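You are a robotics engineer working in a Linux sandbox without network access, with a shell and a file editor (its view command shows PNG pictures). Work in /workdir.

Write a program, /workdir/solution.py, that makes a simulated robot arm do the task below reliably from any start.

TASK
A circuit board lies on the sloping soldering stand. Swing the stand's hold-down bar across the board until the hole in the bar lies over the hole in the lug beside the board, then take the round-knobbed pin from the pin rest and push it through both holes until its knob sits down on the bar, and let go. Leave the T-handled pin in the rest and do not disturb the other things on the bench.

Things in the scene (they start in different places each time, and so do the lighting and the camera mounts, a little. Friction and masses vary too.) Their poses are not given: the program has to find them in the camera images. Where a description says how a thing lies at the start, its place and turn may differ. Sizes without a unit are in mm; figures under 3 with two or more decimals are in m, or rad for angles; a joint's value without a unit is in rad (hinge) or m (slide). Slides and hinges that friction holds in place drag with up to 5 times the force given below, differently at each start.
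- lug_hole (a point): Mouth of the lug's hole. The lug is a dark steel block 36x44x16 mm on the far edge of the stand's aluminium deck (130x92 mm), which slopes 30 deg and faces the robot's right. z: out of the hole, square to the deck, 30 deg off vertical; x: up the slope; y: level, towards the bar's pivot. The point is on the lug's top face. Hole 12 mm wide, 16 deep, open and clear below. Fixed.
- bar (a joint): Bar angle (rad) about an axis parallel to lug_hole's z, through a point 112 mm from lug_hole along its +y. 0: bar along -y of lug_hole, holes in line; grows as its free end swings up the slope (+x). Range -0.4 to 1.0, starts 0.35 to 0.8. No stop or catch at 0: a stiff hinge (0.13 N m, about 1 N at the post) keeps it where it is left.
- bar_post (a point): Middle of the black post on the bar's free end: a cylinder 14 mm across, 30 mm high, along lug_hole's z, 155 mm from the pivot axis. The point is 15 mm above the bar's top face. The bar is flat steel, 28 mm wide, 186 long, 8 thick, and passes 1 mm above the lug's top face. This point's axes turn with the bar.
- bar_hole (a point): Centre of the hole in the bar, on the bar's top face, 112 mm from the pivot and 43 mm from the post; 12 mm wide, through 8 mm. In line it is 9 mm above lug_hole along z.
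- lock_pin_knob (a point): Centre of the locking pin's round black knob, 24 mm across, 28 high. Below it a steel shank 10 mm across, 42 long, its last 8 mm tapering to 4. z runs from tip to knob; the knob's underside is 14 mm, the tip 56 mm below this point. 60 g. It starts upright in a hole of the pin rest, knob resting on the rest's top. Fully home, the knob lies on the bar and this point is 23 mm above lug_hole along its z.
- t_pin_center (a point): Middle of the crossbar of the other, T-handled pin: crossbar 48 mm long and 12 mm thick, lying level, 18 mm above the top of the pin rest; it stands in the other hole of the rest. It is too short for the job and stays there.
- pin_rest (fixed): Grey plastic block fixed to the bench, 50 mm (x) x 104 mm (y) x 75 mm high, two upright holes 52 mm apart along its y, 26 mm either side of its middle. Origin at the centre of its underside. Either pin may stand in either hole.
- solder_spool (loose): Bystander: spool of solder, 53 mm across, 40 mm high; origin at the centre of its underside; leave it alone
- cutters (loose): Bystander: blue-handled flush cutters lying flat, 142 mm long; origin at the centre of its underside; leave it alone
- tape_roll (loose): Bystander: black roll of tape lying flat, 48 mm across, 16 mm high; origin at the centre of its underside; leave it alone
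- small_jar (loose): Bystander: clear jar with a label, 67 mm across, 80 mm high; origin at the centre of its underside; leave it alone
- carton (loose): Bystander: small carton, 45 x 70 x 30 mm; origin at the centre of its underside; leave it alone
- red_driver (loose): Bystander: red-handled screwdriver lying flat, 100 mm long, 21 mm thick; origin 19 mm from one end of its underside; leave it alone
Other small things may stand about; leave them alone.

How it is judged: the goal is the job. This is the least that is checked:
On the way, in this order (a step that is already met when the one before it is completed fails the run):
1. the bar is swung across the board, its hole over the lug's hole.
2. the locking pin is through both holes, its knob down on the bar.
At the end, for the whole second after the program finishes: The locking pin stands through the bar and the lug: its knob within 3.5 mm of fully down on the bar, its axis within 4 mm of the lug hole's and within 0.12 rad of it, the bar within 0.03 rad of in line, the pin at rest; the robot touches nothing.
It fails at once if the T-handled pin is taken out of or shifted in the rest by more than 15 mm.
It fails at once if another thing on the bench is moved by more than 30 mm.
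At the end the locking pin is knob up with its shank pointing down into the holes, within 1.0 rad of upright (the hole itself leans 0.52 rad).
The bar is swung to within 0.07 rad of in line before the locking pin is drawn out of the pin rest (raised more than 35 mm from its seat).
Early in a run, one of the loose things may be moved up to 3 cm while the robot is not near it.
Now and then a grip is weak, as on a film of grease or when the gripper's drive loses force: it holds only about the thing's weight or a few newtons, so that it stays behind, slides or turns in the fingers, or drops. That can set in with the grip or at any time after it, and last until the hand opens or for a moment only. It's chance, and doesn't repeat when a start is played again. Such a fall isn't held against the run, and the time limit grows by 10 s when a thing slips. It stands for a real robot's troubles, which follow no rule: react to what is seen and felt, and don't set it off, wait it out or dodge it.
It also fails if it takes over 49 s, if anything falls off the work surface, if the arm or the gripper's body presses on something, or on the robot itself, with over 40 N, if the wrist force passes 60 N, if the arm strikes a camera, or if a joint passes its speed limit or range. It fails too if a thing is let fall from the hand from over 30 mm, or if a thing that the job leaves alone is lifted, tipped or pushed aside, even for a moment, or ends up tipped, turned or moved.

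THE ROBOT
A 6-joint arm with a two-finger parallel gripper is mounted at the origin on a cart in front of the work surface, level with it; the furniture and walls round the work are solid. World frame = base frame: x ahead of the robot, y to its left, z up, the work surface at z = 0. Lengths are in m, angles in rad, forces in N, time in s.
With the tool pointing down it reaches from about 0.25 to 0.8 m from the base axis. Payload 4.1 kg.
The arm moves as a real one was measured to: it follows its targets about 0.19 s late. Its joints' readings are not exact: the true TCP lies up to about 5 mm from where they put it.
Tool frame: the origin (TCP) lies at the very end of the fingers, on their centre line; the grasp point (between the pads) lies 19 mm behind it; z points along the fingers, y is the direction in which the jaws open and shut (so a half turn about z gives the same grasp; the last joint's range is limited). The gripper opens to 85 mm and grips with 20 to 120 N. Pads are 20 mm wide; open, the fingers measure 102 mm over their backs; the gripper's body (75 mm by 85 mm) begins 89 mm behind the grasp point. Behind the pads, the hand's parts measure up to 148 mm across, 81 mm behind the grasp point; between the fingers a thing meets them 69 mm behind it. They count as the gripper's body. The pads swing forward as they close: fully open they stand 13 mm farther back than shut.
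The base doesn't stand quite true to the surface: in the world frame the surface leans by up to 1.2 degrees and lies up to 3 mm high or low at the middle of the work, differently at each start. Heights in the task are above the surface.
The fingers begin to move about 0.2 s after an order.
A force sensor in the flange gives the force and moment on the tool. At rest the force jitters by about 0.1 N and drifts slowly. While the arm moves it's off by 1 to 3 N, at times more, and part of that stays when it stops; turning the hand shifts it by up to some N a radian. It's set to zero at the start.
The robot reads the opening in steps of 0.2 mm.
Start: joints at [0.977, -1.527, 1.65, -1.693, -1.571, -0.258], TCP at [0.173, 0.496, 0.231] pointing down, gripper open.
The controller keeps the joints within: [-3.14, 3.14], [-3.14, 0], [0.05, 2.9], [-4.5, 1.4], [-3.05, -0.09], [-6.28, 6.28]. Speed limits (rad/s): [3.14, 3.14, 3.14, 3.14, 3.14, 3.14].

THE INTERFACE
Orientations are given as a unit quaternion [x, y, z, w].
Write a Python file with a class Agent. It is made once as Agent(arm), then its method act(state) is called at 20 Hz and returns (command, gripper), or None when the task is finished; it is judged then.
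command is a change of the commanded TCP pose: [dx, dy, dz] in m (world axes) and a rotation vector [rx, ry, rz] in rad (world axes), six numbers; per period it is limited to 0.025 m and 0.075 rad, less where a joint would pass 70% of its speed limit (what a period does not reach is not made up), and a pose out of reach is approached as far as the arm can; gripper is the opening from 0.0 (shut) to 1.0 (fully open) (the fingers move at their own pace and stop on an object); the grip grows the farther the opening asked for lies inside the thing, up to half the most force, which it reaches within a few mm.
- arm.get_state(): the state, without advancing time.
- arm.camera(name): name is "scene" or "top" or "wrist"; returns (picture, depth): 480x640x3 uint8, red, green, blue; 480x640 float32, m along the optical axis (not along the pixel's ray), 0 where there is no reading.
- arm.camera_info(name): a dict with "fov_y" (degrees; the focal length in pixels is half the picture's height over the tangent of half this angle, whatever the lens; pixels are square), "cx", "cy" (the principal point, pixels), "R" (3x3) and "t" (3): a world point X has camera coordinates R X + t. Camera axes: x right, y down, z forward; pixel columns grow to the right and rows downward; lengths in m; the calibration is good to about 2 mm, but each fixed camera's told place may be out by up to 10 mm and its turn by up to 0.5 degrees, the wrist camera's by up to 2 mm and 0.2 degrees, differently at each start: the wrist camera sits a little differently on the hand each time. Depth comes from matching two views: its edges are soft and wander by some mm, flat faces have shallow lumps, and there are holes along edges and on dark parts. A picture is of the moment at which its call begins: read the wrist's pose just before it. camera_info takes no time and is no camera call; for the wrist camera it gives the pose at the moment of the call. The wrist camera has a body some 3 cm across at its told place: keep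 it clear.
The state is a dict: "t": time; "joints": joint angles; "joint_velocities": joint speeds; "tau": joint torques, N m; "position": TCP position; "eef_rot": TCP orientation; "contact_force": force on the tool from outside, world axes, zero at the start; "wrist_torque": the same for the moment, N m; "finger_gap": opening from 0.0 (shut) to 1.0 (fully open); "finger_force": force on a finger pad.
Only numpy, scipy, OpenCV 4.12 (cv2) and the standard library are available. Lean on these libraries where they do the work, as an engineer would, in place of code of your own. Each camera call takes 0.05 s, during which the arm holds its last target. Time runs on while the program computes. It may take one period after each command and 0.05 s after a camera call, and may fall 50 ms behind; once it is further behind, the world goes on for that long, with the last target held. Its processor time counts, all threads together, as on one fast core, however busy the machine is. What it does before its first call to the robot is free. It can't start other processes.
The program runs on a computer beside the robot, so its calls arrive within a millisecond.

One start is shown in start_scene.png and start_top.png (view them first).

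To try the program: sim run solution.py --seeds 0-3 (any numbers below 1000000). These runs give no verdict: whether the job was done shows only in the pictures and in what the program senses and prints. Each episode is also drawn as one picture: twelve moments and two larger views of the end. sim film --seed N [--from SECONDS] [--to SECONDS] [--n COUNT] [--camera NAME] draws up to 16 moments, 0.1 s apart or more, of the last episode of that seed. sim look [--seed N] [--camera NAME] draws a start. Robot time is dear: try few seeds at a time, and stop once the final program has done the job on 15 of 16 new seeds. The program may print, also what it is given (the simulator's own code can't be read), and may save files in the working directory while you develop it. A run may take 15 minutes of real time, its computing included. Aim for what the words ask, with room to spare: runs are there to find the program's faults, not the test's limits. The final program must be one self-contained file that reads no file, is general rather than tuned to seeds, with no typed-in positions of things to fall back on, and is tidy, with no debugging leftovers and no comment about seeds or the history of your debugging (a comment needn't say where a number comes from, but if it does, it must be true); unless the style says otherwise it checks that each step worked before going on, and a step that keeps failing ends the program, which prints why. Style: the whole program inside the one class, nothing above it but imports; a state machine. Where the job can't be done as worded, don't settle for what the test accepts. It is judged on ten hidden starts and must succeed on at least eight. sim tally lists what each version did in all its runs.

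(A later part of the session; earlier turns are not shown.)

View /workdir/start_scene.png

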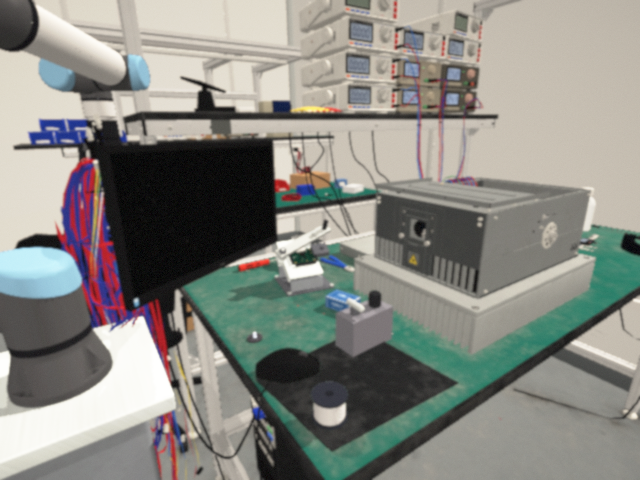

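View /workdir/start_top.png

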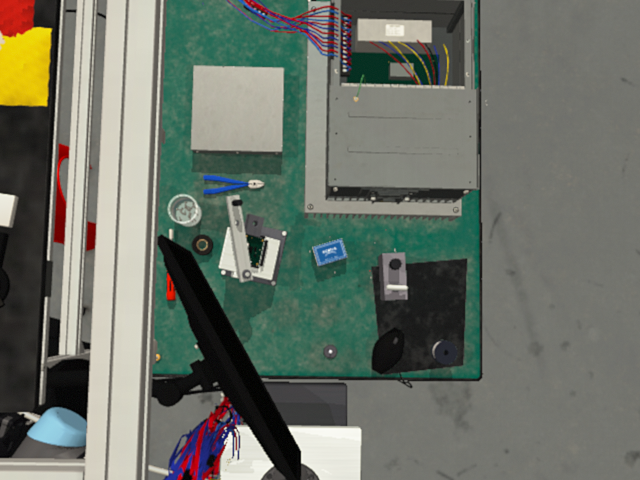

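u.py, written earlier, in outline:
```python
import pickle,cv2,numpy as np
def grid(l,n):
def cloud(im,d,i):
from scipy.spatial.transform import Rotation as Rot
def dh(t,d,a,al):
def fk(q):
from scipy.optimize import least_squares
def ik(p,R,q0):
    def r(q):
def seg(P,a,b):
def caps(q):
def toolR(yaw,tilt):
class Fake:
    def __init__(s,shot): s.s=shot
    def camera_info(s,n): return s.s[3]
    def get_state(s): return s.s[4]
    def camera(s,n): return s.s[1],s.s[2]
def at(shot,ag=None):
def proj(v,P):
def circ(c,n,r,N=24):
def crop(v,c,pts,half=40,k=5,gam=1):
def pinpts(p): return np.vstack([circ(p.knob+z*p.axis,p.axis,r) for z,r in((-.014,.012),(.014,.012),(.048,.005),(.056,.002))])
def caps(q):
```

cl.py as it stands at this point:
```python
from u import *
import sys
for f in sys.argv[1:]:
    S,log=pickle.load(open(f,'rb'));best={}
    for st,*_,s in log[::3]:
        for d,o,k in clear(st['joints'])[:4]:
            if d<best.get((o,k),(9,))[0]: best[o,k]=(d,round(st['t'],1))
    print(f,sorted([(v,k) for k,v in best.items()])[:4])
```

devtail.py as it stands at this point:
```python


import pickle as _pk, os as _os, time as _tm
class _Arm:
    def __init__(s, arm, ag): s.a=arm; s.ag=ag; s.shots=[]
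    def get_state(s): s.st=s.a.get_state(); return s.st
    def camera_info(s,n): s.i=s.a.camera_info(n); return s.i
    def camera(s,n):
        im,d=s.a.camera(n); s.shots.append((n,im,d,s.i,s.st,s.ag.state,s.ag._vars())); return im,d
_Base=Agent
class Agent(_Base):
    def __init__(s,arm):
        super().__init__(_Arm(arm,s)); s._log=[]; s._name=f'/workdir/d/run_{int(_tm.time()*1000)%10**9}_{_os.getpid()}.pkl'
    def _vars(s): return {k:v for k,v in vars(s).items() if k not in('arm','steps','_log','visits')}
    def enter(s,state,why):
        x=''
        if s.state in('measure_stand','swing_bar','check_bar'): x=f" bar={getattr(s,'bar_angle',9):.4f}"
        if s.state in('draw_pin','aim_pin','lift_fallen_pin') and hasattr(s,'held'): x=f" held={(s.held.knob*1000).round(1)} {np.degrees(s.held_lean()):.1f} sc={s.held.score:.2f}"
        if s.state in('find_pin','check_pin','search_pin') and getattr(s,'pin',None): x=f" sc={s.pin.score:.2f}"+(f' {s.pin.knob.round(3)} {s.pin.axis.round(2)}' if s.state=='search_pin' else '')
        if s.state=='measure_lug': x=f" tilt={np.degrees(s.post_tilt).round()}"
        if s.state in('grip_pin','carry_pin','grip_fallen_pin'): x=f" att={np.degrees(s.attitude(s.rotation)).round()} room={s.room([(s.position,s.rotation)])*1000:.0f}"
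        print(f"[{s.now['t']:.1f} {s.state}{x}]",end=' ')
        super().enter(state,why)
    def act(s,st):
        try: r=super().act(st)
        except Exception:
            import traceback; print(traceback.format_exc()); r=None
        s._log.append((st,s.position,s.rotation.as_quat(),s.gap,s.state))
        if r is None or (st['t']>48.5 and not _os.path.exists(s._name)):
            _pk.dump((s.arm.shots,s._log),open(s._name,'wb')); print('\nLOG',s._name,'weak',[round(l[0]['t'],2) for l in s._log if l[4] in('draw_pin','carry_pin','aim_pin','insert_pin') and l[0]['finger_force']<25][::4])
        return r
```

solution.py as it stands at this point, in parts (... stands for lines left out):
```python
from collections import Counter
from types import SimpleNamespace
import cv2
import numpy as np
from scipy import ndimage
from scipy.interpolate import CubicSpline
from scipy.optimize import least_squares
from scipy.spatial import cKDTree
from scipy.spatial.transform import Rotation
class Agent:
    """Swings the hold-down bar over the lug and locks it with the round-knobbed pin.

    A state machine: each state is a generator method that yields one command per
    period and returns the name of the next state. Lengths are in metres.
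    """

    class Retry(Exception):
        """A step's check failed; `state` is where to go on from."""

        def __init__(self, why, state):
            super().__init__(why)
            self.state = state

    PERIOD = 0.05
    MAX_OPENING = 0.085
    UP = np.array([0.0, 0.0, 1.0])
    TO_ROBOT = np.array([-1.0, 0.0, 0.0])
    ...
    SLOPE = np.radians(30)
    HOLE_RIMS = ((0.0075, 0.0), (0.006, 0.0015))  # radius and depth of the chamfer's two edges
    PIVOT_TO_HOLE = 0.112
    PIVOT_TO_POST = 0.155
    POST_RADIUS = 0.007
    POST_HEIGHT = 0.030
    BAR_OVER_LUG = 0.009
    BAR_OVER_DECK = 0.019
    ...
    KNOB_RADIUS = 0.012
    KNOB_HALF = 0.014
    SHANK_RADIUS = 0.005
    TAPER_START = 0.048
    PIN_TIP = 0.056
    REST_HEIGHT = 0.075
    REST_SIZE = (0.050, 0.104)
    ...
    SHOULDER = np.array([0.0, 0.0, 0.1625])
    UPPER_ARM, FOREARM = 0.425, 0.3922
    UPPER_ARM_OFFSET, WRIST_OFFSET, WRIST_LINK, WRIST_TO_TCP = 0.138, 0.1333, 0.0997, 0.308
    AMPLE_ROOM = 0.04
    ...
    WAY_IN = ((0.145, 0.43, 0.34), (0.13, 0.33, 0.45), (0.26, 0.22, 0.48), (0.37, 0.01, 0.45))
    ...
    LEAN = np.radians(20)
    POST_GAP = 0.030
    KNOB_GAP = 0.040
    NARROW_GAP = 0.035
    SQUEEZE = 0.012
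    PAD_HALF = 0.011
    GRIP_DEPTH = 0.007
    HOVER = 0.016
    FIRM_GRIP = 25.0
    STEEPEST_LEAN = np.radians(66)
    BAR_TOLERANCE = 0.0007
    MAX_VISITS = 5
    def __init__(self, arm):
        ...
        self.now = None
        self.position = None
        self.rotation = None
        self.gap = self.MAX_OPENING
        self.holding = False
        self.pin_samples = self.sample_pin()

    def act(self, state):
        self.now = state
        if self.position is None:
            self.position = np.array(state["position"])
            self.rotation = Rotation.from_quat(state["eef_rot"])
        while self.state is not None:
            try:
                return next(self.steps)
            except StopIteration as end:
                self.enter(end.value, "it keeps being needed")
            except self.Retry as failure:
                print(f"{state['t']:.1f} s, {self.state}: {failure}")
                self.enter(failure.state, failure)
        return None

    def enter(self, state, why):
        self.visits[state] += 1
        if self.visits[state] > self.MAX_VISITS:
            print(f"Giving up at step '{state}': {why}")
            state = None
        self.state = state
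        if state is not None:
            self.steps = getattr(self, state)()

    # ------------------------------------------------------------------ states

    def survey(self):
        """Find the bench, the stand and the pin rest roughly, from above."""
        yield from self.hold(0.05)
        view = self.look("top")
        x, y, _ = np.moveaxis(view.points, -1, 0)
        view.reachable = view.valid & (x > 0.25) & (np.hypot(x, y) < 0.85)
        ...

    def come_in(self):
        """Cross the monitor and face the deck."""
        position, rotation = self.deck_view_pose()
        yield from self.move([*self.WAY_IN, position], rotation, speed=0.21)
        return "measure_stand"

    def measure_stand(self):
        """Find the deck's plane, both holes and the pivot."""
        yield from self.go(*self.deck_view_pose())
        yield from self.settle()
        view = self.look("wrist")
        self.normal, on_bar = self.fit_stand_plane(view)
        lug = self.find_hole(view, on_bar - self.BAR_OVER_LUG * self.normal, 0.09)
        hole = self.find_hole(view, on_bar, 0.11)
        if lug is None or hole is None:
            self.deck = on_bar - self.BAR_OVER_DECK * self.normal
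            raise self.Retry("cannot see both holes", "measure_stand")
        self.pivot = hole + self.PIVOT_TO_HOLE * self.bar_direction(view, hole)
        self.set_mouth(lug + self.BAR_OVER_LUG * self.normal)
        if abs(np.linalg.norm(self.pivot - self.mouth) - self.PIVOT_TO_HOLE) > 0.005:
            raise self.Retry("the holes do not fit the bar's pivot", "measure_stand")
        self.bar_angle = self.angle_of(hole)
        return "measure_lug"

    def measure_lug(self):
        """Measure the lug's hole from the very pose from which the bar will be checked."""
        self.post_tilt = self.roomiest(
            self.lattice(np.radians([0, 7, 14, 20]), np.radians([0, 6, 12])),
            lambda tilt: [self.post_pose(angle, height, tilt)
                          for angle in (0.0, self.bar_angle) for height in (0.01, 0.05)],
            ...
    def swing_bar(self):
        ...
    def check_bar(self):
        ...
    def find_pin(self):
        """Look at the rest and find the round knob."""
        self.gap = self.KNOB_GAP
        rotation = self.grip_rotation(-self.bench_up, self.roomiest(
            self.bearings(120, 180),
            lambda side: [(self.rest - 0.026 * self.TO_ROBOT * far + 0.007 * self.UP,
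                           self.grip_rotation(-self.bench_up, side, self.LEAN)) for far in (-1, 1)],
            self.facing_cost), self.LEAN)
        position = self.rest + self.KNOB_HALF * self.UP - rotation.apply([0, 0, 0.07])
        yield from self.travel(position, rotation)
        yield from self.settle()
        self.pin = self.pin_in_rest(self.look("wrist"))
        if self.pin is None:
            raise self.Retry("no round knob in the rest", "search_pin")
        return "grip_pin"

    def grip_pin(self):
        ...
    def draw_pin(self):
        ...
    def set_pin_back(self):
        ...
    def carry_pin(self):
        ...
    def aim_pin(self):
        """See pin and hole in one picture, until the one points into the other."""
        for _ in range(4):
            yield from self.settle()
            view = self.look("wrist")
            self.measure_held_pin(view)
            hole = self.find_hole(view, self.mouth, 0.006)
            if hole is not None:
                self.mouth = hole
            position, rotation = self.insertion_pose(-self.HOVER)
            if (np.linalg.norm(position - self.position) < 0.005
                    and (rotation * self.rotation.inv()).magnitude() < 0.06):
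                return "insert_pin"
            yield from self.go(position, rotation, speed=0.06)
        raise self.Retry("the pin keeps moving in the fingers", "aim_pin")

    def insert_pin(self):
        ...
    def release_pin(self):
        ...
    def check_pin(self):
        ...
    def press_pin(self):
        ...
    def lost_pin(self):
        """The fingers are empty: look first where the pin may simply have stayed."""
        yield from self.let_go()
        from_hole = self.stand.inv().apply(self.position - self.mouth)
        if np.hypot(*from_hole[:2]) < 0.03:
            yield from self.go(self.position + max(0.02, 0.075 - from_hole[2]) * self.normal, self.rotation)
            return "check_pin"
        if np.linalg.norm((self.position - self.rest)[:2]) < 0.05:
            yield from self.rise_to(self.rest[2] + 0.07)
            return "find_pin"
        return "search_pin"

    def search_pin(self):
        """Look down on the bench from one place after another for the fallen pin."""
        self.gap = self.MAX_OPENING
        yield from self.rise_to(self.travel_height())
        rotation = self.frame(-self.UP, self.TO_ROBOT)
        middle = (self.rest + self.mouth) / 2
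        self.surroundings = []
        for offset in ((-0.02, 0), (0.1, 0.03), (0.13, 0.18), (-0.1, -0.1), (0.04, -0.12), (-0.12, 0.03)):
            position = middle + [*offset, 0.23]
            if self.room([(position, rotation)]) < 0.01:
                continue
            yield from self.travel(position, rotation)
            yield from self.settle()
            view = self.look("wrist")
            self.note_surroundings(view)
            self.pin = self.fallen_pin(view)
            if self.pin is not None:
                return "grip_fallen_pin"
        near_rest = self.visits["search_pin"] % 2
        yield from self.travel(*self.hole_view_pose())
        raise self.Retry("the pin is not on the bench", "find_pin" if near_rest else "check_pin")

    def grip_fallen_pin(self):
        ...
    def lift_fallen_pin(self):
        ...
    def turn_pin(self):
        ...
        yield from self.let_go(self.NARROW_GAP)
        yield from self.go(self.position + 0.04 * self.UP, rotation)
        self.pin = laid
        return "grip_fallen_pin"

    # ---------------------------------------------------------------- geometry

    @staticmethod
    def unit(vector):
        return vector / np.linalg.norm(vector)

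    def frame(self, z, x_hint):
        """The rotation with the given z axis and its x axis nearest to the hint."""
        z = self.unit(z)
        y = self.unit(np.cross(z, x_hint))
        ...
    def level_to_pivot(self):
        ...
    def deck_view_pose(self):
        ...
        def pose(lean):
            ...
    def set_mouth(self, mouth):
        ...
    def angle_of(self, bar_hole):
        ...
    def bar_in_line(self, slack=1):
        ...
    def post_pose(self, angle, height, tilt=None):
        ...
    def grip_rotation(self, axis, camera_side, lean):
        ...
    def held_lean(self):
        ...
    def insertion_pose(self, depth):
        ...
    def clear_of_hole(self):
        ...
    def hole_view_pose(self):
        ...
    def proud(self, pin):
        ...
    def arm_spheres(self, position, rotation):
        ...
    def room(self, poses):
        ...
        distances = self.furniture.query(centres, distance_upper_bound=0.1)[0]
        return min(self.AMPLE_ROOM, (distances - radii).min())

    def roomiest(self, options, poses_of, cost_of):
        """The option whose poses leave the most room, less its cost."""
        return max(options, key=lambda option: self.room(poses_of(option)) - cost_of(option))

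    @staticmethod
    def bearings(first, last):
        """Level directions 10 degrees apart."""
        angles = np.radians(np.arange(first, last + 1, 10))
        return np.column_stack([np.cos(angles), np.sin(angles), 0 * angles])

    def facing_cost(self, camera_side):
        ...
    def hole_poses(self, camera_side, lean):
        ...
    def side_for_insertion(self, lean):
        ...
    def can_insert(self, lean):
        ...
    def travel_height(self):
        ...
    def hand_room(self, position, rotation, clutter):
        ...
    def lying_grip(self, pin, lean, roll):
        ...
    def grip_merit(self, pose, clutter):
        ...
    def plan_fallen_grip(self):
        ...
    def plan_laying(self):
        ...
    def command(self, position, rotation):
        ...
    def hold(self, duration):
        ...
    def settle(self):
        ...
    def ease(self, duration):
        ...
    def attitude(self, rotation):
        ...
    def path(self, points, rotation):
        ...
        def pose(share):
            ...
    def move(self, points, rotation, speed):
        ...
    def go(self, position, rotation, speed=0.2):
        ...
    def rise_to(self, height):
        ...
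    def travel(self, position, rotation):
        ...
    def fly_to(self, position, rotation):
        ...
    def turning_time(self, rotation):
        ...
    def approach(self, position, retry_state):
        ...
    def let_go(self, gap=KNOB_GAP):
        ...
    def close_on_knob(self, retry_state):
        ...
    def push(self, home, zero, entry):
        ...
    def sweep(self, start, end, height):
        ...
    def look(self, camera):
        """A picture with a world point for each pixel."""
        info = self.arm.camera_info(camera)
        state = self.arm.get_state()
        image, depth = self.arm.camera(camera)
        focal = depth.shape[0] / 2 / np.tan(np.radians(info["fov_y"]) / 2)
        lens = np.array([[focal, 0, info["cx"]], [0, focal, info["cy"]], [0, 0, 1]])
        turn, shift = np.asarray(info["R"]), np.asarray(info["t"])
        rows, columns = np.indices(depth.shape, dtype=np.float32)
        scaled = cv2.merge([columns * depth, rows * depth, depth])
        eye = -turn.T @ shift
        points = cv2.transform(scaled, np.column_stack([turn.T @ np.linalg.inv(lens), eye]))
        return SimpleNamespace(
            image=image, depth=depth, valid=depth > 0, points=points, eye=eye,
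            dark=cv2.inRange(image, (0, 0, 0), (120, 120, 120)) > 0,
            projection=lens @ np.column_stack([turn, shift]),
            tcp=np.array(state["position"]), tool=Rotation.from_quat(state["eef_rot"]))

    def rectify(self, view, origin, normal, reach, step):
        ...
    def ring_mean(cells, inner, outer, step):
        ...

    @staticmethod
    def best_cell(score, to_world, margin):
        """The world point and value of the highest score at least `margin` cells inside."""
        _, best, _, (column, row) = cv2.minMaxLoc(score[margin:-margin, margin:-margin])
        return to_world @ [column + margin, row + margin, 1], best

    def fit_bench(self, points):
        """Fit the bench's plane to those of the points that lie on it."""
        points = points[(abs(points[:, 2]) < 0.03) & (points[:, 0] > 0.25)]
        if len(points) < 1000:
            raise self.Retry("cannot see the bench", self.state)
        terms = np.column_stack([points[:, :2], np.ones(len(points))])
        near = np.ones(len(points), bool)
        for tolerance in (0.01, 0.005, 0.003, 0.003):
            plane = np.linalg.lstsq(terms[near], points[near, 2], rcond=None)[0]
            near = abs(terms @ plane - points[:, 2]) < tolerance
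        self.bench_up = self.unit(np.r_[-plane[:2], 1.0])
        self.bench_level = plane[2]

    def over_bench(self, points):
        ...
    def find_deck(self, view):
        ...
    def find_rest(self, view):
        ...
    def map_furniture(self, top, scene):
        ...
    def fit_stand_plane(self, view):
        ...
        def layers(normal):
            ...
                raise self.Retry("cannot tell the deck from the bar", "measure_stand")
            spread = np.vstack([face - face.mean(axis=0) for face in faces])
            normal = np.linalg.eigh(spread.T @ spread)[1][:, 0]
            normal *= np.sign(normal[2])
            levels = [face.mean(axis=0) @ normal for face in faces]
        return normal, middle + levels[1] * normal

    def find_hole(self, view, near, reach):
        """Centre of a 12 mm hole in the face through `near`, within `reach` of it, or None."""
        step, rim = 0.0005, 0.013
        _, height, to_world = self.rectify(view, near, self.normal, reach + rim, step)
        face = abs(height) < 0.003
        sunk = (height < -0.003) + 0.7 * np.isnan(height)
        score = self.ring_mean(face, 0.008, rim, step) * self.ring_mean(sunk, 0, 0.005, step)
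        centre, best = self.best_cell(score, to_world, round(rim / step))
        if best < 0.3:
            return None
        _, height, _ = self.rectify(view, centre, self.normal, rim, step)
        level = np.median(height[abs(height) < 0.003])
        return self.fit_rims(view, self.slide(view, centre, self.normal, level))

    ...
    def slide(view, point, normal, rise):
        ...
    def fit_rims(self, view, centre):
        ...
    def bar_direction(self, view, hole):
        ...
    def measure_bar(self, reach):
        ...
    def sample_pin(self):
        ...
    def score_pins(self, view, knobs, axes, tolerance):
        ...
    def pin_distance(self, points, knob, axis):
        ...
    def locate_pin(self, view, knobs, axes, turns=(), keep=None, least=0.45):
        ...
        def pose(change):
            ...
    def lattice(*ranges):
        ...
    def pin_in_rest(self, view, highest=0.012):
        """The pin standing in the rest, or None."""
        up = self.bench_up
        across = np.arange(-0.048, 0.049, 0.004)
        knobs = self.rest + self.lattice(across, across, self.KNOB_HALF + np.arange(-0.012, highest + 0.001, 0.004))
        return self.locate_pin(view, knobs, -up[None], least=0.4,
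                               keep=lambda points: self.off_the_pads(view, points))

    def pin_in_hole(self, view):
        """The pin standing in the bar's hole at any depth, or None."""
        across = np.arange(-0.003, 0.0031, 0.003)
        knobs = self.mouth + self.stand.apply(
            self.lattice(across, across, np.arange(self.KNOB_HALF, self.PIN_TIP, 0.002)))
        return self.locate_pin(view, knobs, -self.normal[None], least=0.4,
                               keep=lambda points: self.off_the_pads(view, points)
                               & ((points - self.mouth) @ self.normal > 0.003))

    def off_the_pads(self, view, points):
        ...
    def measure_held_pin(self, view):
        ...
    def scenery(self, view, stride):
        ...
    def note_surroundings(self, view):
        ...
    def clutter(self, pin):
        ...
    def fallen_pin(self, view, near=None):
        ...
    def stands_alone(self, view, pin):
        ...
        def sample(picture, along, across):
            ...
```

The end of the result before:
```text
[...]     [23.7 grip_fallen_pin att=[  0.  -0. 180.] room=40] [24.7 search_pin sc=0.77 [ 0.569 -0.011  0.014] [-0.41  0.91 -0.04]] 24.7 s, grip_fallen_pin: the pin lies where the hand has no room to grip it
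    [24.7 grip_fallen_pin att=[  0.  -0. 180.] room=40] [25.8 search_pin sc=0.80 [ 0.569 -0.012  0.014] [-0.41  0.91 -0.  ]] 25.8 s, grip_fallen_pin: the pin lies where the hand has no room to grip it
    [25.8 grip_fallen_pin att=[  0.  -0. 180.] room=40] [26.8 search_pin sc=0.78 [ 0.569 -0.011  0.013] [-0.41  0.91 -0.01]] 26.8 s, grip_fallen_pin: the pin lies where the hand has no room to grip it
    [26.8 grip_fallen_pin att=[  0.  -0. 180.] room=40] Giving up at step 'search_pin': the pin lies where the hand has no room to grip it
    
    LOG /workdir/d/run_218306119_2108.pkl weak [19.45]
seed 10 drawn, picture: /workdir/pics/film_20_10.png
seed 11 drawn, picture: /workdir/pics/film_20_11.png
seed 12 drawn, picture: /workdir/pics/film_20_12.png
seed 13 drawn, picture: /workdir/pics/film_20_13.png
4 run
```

```bash
cd /workdir; python3 - <<'E'
from u import *
S,log=pickle.load(open('d/run_218306216_2104.pkl','rb'))
L=[s[1][:,:,::-1] for s in S if s[5]=='search_pin'][:6]
L.append(cv2.resize(cv2.imread('pics/film_20_10.png')[675:,600:],(640,480)))
S,log=pickle.load(open('d/run_218306119_2108.pkl','rb'))
L.append(S[-1][1][:,:,::-1]);L.append(cv2.resize(cv2.imread('pics/film_20_13.png')[675:,600:],(640,480)))
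cv2.imwrite('d/a.png',grid(L,3))
ag,v=at(S[-1]);ag.surroundings=[];ag.note_surroundings(v);p=ag.fallen_pin(v);cl=ag.clutter(p);print(ag.over_bench(p.knob))
for lean in range(50,135,10):
    o=[]
    for roll in(-18,-10,0,10,18):
        g=ag.lying_grip(p,np.radians(lean),np.radians(roll));o.append(None if g is None else (round(ag.hand_room(*g,cl)*1000),round(ag.room([g])*1000)))
    print(lean,o)
E
python3 cl.py d/run_218306*
```

View /workdir/d/a.png

View /workdir/pics/film_20_12.png

```text
0.009100830343934892
50 [None, None, (-33, -40), None, None]
60 [None, None, (-18, -19), None, None]
70 [None, (-3, 13), (-7, 7), (-30, -28), None]
80 [None, (-3, 36), (-2, 30), (-3, 11), None]
90 [(-3, 40), (-3, 40), (-2, 40), (-3, 40), (-1, 33)]
100 [None, (-3, 40), (-2, 40), (-2, 40), None]
110 [None, (-3, 3), (-3, 9), (-3, 20), None]
120 [None, None, (-3, -31), None, None]
130 [None, None, (-2, -38), None, None]
d/run_218306090_2106.pkl [((0.019, 0.0), ('upright', 'hand')), ((0.028, 0.0), ('upright', 'cam')), ((0.028, 1.1), ('shelf', 'hand')), ((0.031, 0.0), ('upright', 'w2'))]
d/run_218306116_2105.pkl [((0.011, 24.6), ('plinth', 'hand')), ((0.016, 15.3), ('mon', 'upper')), ((0.018, 48.5), ('mon', 'w2')), ((0.019, 0.0), ('upright', 'hand'))]
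d/run_218306119_2108.pkl [((0.016, 13.0), ('case', 'fing')), ((0.019, 0.0), ('upright', 'hand')), ((0.021, 12.7), ('case', 'w3')), ((0.021, 16.1), ('mon', 'upper'))]
d/run_218306216_2104.pkl [((0.009, 28.7), ('mon', 'upper')), ((0.019, 0.0), ('upright', 'hand')), ((0.028, 0.0), ('upright', 'cam')), ((0.028, 1.1), ('shelf', 'hand'))]
```

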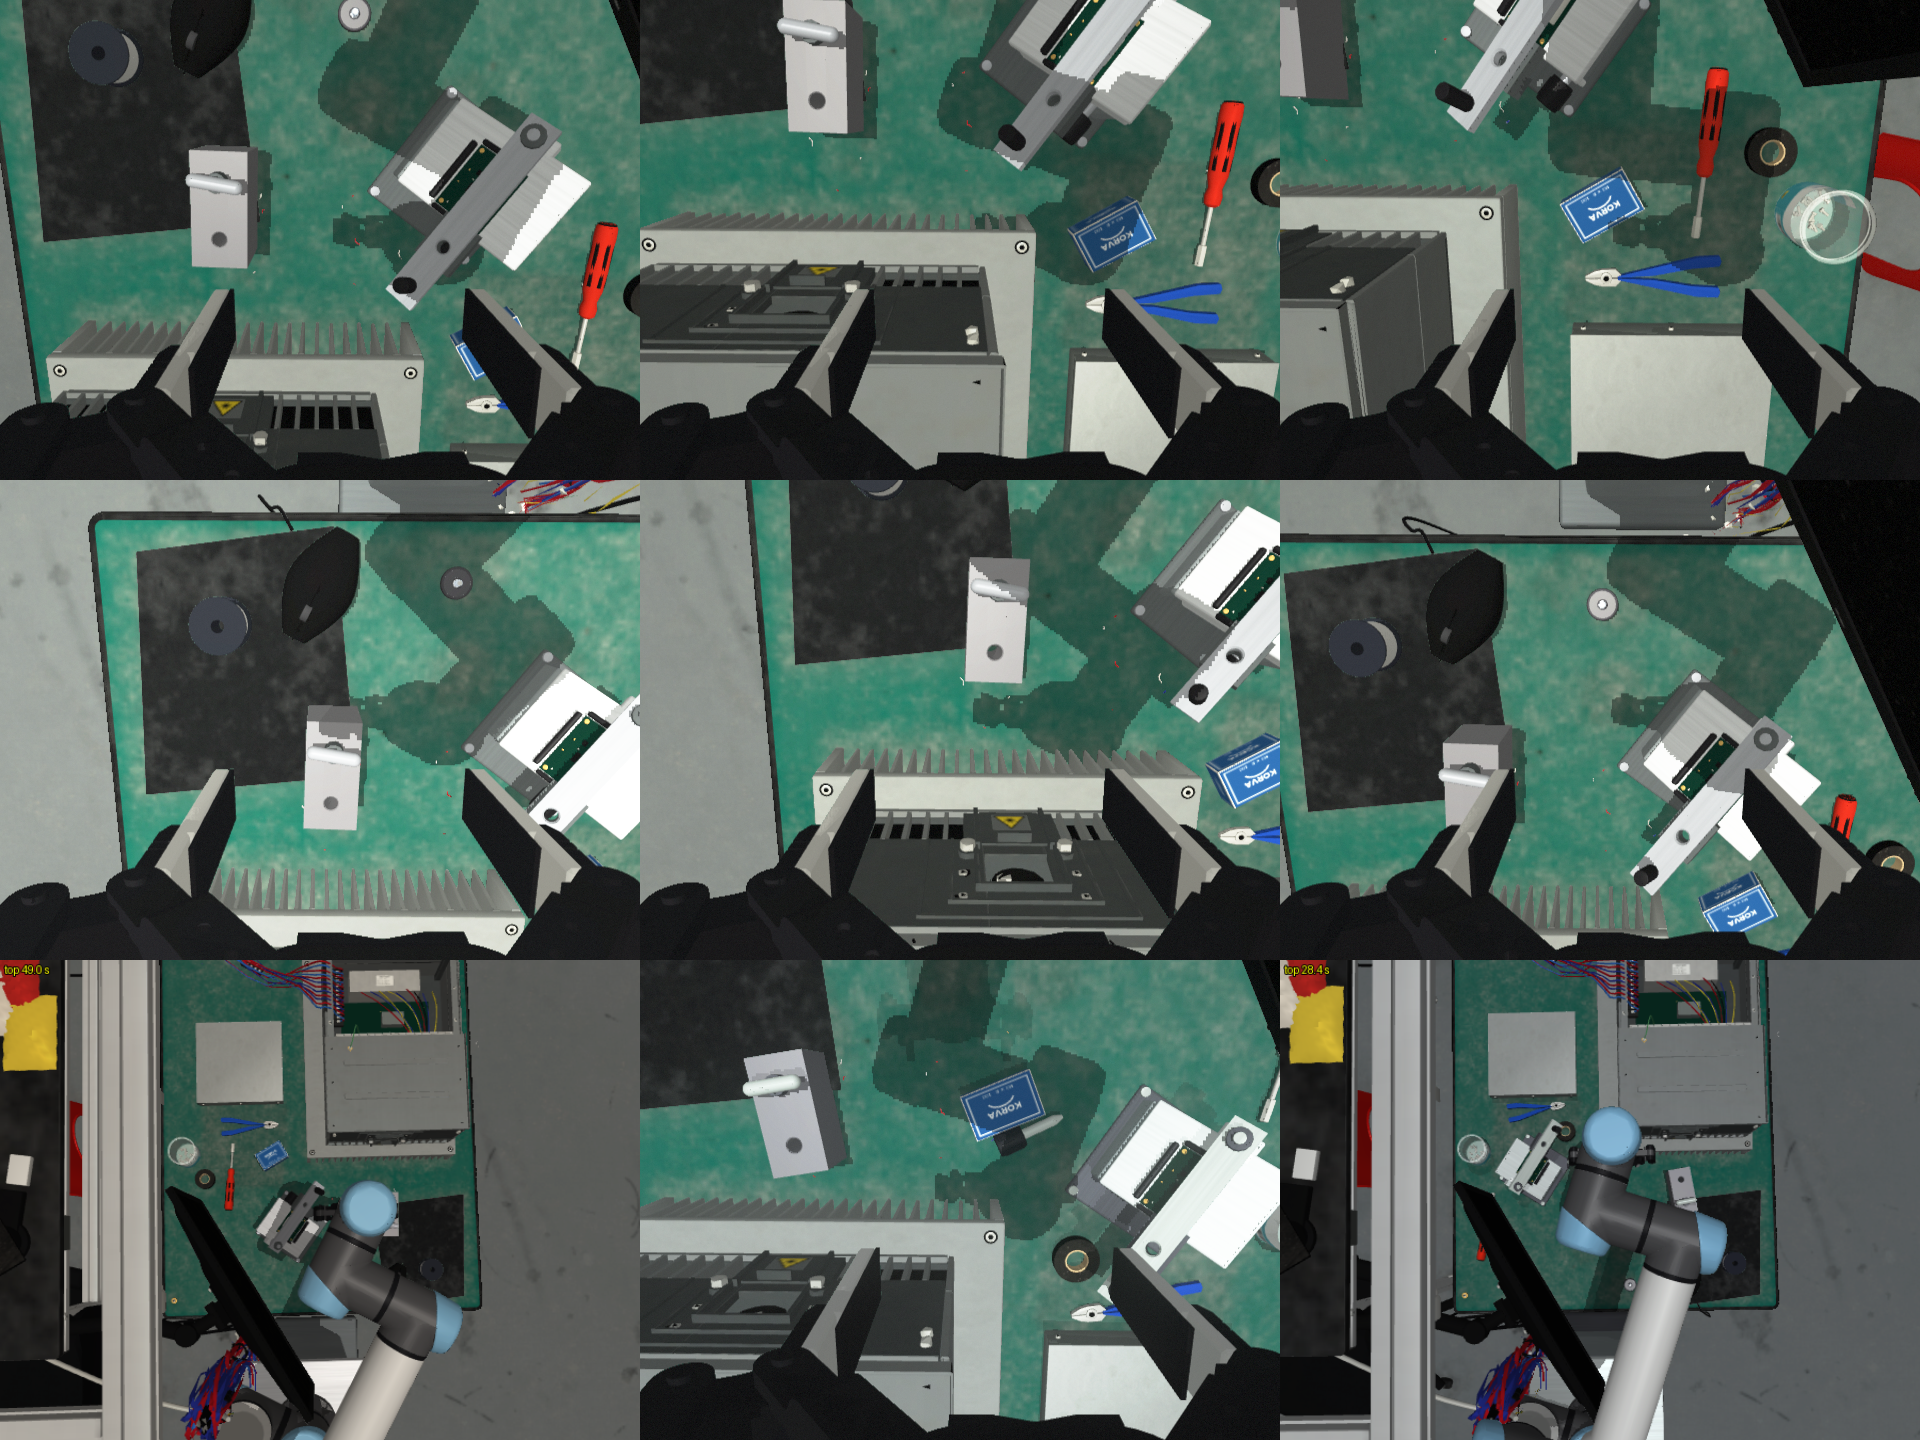

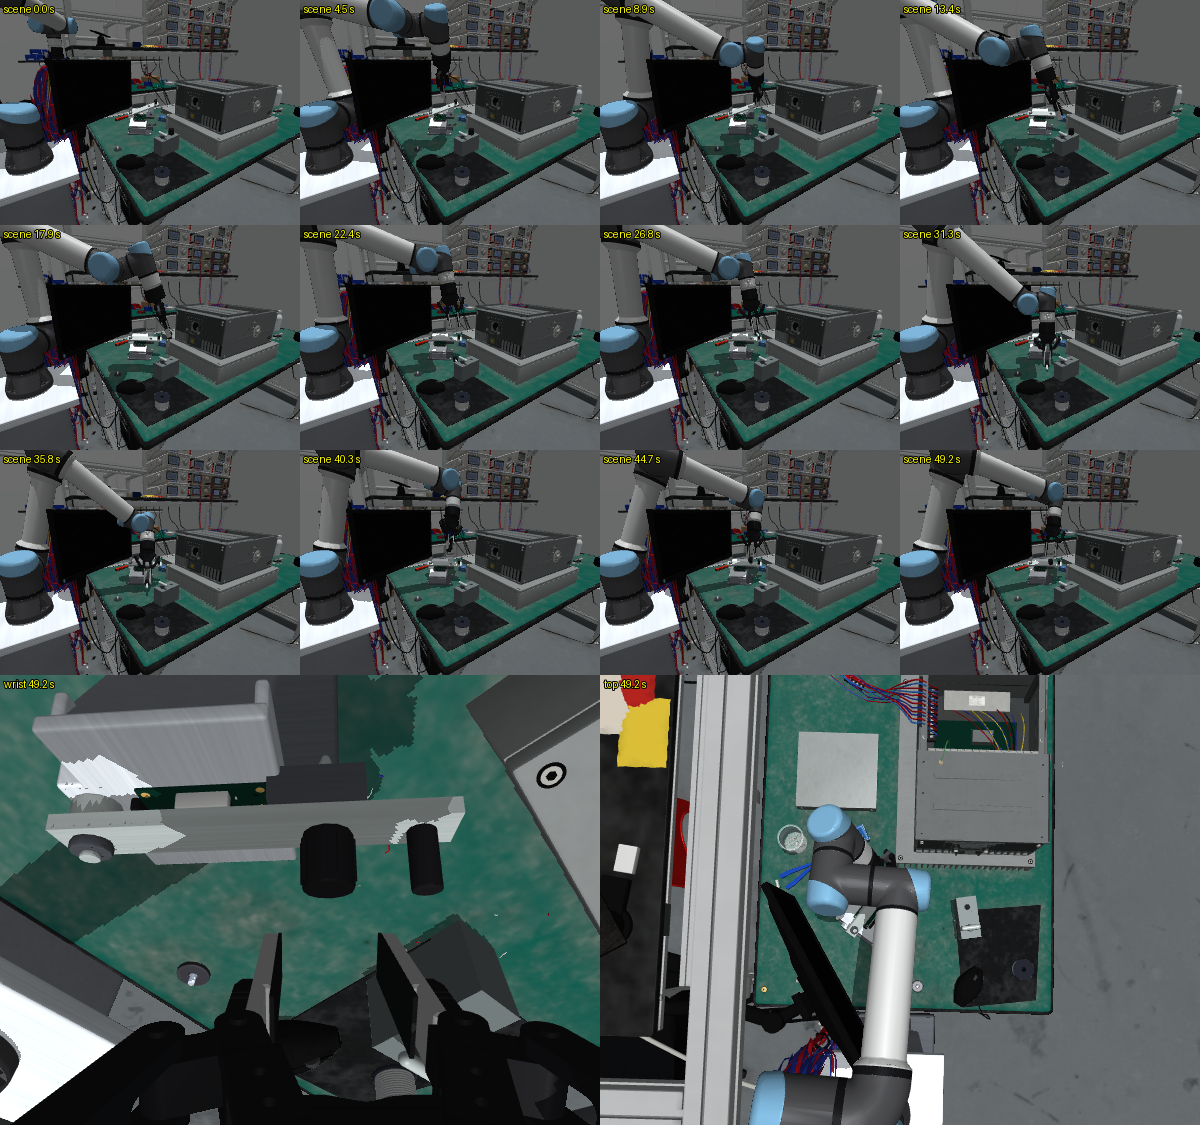

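```bash
cd /workdir; cat > t8.py <<'E'
from u import *
import glob,solution
orig=solution.Agent.locate_pin
def lp(s,*a,**k): k['least']=-9; return orig(s,*a,**k)
solution.Agent.locate_pin=lp
R={}
for f in sorted(glob.glob('d/run_*'))[1:]:
    S,log=pickle.load(open(f,'rb'))
    for s in S:
        if s[0]!='wrist':continue
        ag,v=at(s)
        for th in(120,160,256):
            v.dark=v.image.max(2)<th
            if s[5] in('find_pin','draw_pin'): p=ag.pin_in_rest(v);R.setdefault(('rest',s[5],th),[]).append(-1 if p is None else p.score)
            if s[5] in('check_pin','insert_pin','aim_pin','check_bar'): p=ag.pin_in_hole(v);R.setdefault(('hole',s[5],th),[]).append(-1 if p is None else p.score)
        if s[5]=='aim_pin':
            h=ag.find_hole(v,ag.mouth,.006);print(f[-8:],round(np.degrees(ag.held_lean())),None if h is None else ag.stand.inv().apply(h-ag.mouth)*1000)
        if s[5]=='insert_pin':
            v.dark=v.image.max(2)<120;p=ag.pin_in_hole(v);print('   seated',ag.stand.inv().apply(p.knob-ag.mouth)*1000)
np.set_printoptions(precision=2)
for k in sorted(R): print(k,np.array(R[k]))
E
python3 t8.py
```

```text
1675.pkl 20 [-1.2473  0.411  -0.9641]
   seated [ 0.1172 -0.2983 13.9713]
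1679.pkl 20 [0.3319 0.9201 0.0266]
   seated [ 0.0844 -0.5276 13.7876]
1677.pkl 19 [-0.3181  0.3538 -0.3793]
   seated [ 0.0009 -0.4743 14.1073]
1676.pkl 20 [-0.1541 -0.2622 -0.3962]
   seated [ 0.1205 -0.3428 14.1902]
1926.pkl 21 [-0.4436  0.5649 -0.3326]
2106.pkl 58 [ 2.119  -1.2718 -1.4844]
   seated [ 0.004   0.1244 13.9358]
2105.pkl 58 [4.7932 2.1494 0.7679]
2105.pkl 58 [-5.7961 -2.0626  0.0731]
2105.pkl 57 [-0.4098 -0.3013 -0.0055]
   seated [-0.1328  0.3156 14.2503]
('hole', 'aim_pin', 120) [ 0.07  0.03  0.28  0.22 -1.   -0.    0.15  0.09  0.08]
('hole', 'aim_pin', 160) [ 0.08  0.05  0.29  0.24 -1.   -0.    0.15  0.09  0.11]
('hole', 'aim_pin', 256) [ 0.12  0.05  0.29  0.24 -1.   -0.    0.15  0.1   0.11]
('hole', 'check_bar', 120) [-1 -1 -1 -1 -1 -1 -1 -1 -1 -1 -1 -1]
('hole', 'check_bar', 160) [-1 -1 -1 -1 -1 -1 -1 -1 -1 -1 -1 -1]
('hole', 'check_bar', 256) [-1 -1 -1 -1 -1 -1 -1 -1 -1 -1 -1 -1]
('hole', 'check_pin', 120) [ 0.65  0.6   0.64  0.67  0.61 -1.   -1.  ]
('hole', 'check_pin', 160) [ 0.65  0.6   0.64  0.67  0.61 -1.   -1.  ]
('hole', 'check_pin', 256) [ 0.65  0.6   0.64  0.67  0.61 -1.   -1.  ]
('hole', 'insert_pin', 120) [0.56 0.59 0.51 0.56 0.5  0.45]
('hole', 'insert_pin', 160) [0.56 0.59 0.51 0.56 0.5  0.45]
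('hole', 'insert_pin', 256) [0.56 0.59 0.51 0.56 0.5  0.45]
('rest', 'draw_pin', 120) [ 0.04  0.08  0.22 -0.07 -1.    0.11  0.15 -0.07 -0.02 -0.14 -1.   -0.01]
('rest', 'draw_pin', 160) [ 0.04  0.08  0.3  -0.02 -1.    0.15 -0.   -0.07  0.16 -0.11  0.17  0.06]
('rest', 'draw_pin', 256) [ 0.09  0.24  0.3  -0.11  0.22  0.29  0.05 -1.    0.04  0.03  0.08  0.23]
('rest', 'find_pin', 120) [0.65 0.56 0.67 0.69 0.69 0.7  0.66 0.59 0.7  0.55 0.69 0.68 0.06]
('rest', 'find_pin', 160) [0.65 0.56 0.67 0.69 0.69 0.7  0.66 0.59 0.7  0.55 0.69 0.68 0.14]
('rest', 'find_pin', 256) [0.65 0.56 0.67 0.69 0.69 0.7  0.66 0.59 0.7  0.55 0.69 0.68 0.24]
```

```bash
cd /workdir; python3 - <<'E'
from u import *
L=[];M=[]
for f in('218306116_2105','218306090_2106'):
  S,log=pickle.load(open(f'd/run_{f}.pkl','rb'))
  for s in S:
    if s[5]=='aim_pin':
        ag,v=at(s);h=ag.find_hole(v,ag.mouth,.006);r=ag.unit(v.eye-h);print(np.degrees(np.arccos(r@ag.normal)))
        L.append(crop(v,ag.mouth,np.vstack([circ(h,ag.normal,.0075),ag.mouth]),45,5,.8))
        c,ht,_=ag.rectify(v,ag.mouth,ag.normal,.02,.04/454);o=cv2.applyColorMap((np.clip(np.nan_to_num(ht,nan=-1)/.012+.5,0,1)*255).astype(np.uint8),cv2.COLORMAP_TURBO);M.append(o[:455,:455])
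cv2.imwrite('d/a.png',grid(L+M,4))
E
```

View /workdir/d/a.png

```text
59.223073931926244
60.416100752901215
59.643113219106695
59.08105269138122
```

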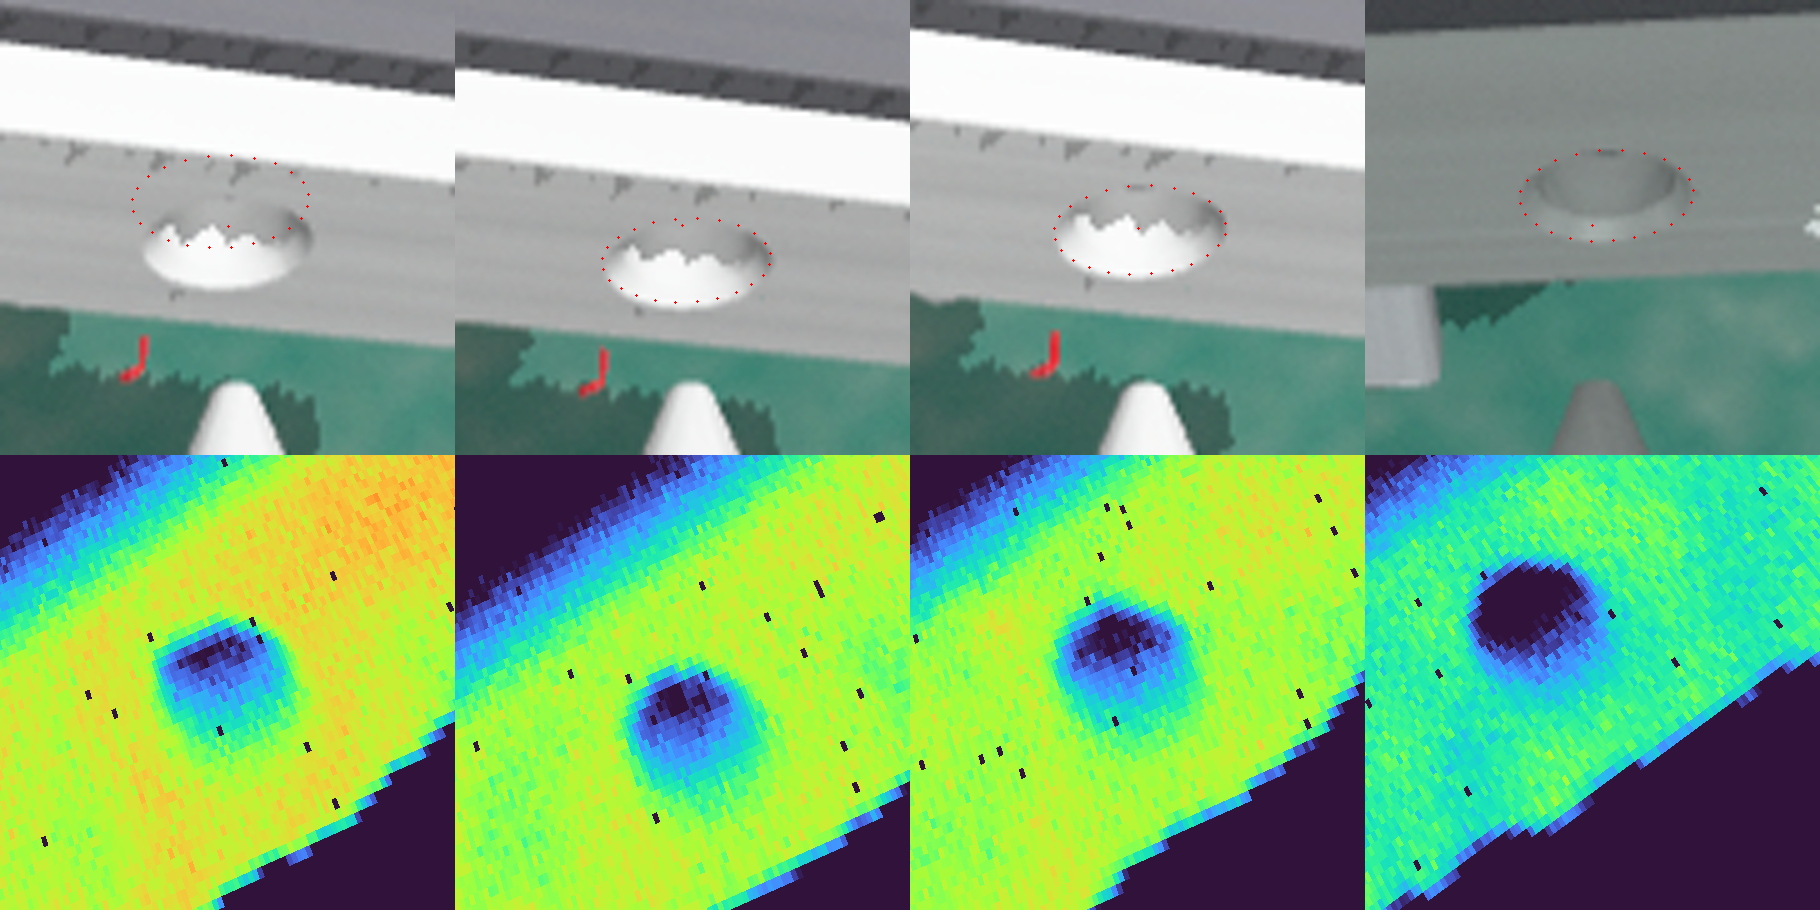

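```bash
cd /workdir; python3 - <<'E'
s=open('solution.py').read()
def rep(a,b,n=1):
    global s
    assert a in s,a
    s=s.replace(a,b,n)
def between(a,b,new):
    global s
    i=s.index(a);j=s.index(b,i) if b else len(s);s=s[:i]+new+s[j:]
between("    def find_hole","    @staticmethod\n    def slide",'''    def find_hole(self, view, centre, reach):
        """Centre of a hole in the face through `centre`, within `reach` of it, or None."""
        step, rim = 0.0005, 0.013
        for reach, depth, least in ((reach, 0.003, 0.2), (0.005, 0.0012, 0.4)):
            _, height, to_world = self.rectify(view, centre, self.normal, reach + rim, step)
            sunk = (height < -depth) + 0.7 * np.isnan(height)
            score = (self.ring_mean(abs(height) < 0.003, 0.008, rim, step)
                     * self.ring_mean(sunk, 0, 0.006, step))
            margin = round(rim / step)
            _, best, _, (column, row) = cv2.minMaxLoc(score[margin:-margin, margin:-margin])
            if best < least:
                return None
            face = height[row:row + 2 * margin, column:column + 2 * margin]
            centre = self.slide(view, to_world @ [column + margin, row + margin, 1], self.normal,
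                                np.median(face[abs(face) < 0.003]))
        return self.fit_rims(view, centre)

''')
between("    @staticmethod\n    def best_cell","    def fit_bench","")
rep("(120, 120, 120)","(150, 150, 150)")
rep("-up[None], least=0.4","-up[None], least=0.38")
rep("-self.normal[None], least=0.4","-self.normal[None], least=0.33")
rep("if np.hypot(*from_hole[:2]) < 0.03:","if np.hypot(*from_hole[:2]) < 0.03 and from_hole[2] > 0:")
rep('''        near_rest = self.visits["search_pin"] % 2
        yield from self.travel(*self.hole_view_pose())
        raise self.Retry("the pin is not on the bench", "find_pin" if near_rest else "check_pin")
''','''        raise self.Retry("the pin is nowhere to be seen on the bench", None)
''')
rep('''        position = self.rest + self.KNOB_HALF * self.UP - rotation.apply([0, 0, 0.07])
''','''        distance = 0.07 if self.visits["find_pin"] % 2 else 0.05
        position = self.rest + self.KNOB_HALF * self.UP - rotation.apply([0, 0, distance])
''')
rep('''            raise self.Retry("no round knob in the rest", "search_pin")''','''            raise self.Retry("no round knob in the rest",
                             "search_pin" if self.visits["draw_pin"] else "find_pin")''')
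rep("np.linalg.norm(position - self.position) < 0.005","np.linalg.norm(position - self.position) < 0.003")
between("    def act(self","    # ------------------------------------------------------------------ states",'''    def act(self, state):
        self.now = state
        if self.position is None:
            self.position = np.array(state["position"])
            self.rotation = Rotation.from_quat(state["eef_rot"])
        while self.state is not None:
            try:
                return next(self.steps)
            except StopIteration as end:
                self.enter(end.value)
            except self.Retry as failure:
                print(f"{state['t']:.1f} s, {self.state}: {failure}.")
                if failure.state is None:
                    print("Giving up.")
                self.enter(failure.state)
        return None

    def enter(self, state):
        self.visits[state] += 1
        if self.visits[state] > self.MAX_VISITS:
            print(f"Giving up: {state} was tried {self.MAX_VISITS} times.")
            state = None
        self.state = state
        if state is not None:
            self.steps = getattr(self, state)()

''')
rep('''`state` is where to go on from."""''','''`state` is where to go on from, None to give up."""''')
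open('solution.py','w').write(s)
d=open('devtail.py').read().replace("def enter(s,state,why)","def enter(s,state)").replace("enter(state,why)","enter(state)")
open('devtail.py','w').write(d)
E
cat > t9.py <<'E'
from u import *
import glob
np.set_printoptions(precision=2)
L=[]
for f in sorted(glob.glob('d/run_*'))[1:]:
    S,log=pickle.load(open(f,'rb'));o=[]
    for s in S:
        ag,v=at(s)
        if s[5]=='measure_stand':
            ag.normal,ob=ag.fit_stand_plane(v);l=ag.find_hole(v,ob-.009*ag.normal,.09);h=ag.find_hole(v,ob,.11);p=h+.112*ag.bar_direction(v,h);o.append(f"R{np.linalg.norm(p-l-.009*ag.normal)*1000:.1f}")
        if s[5] in('measure_lug','check_bar','aim_pin'):
            c=ag.mouth-(s[5]=='measure_lug')*.009*ag.normal
            h=ag.find_hole(v,c,.008);o.append(str(ag.stand.inv().apply(h-c)*1000));L.append(crop(v,h,circ(h,ag.normal,.0075),25,4,.7))
    print(f[-8:],*o)
cv2.imwrite('d/a.png',grid(L,9))
E
python3 t9.py
```

View /workdir/d/a.png

```text
1675.pkl R111.7 [ 0.11 -0.09  0.16] [-0.08 -0.17 -0.05] [-0.97  0.13 -1.02]
1679.pkl R112.2 [-0.17 -0.11  0.08] [ 0.14 -0.03 -0.07] [0.36 0.88 0.02]
1677.pkl R111.9 [-0.    0.    0.03] [-0.02  0.05  0.05] [-0.35  0.43 -0.4 ]
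1676.pkl R111.8 [-0.11  0.07  0.17] [ 0.03 -0.04 -0.01] [-0.09 -0.35 -0.41]
1924.pkl R111.9 [-0.09  0.26  0.18] [ 0.08 -0.13 -0.01]
1926.pkl R111.8 [-0.13  0.25 -0.41] [-0.01  0.03 -0.05] [-0.33  0.53 -0.35]
1923.pkl R112.3 [-0.02  0.36 -0.09] [-0.   -0.1   0.04]
1928.pkl R112.0 [-0.02  0.24  0.4 ] [0.19 0.06 0.06]
2106.pkl R111.9 [0.1  0.02 0.15] [ 0.03 -0.14  0.14] [ 1.98 -1.27 -1.57]
2105.pkl R112.0 [-0.22  0.34  0.56] [ 0.28 -0.16 -0.15] [-1.74 -0.37  0.8 ] [-6.49 -2.52  0.08] [-0.88 -0.59 -0.  ]
2108.pkl R111.8 [-0.25  0.16  0.34] [-0.    0.01  0.04]
2104.pkl R111.8 [0.1  0.03 0.15] [-0.14  0.03 -0.02]
```

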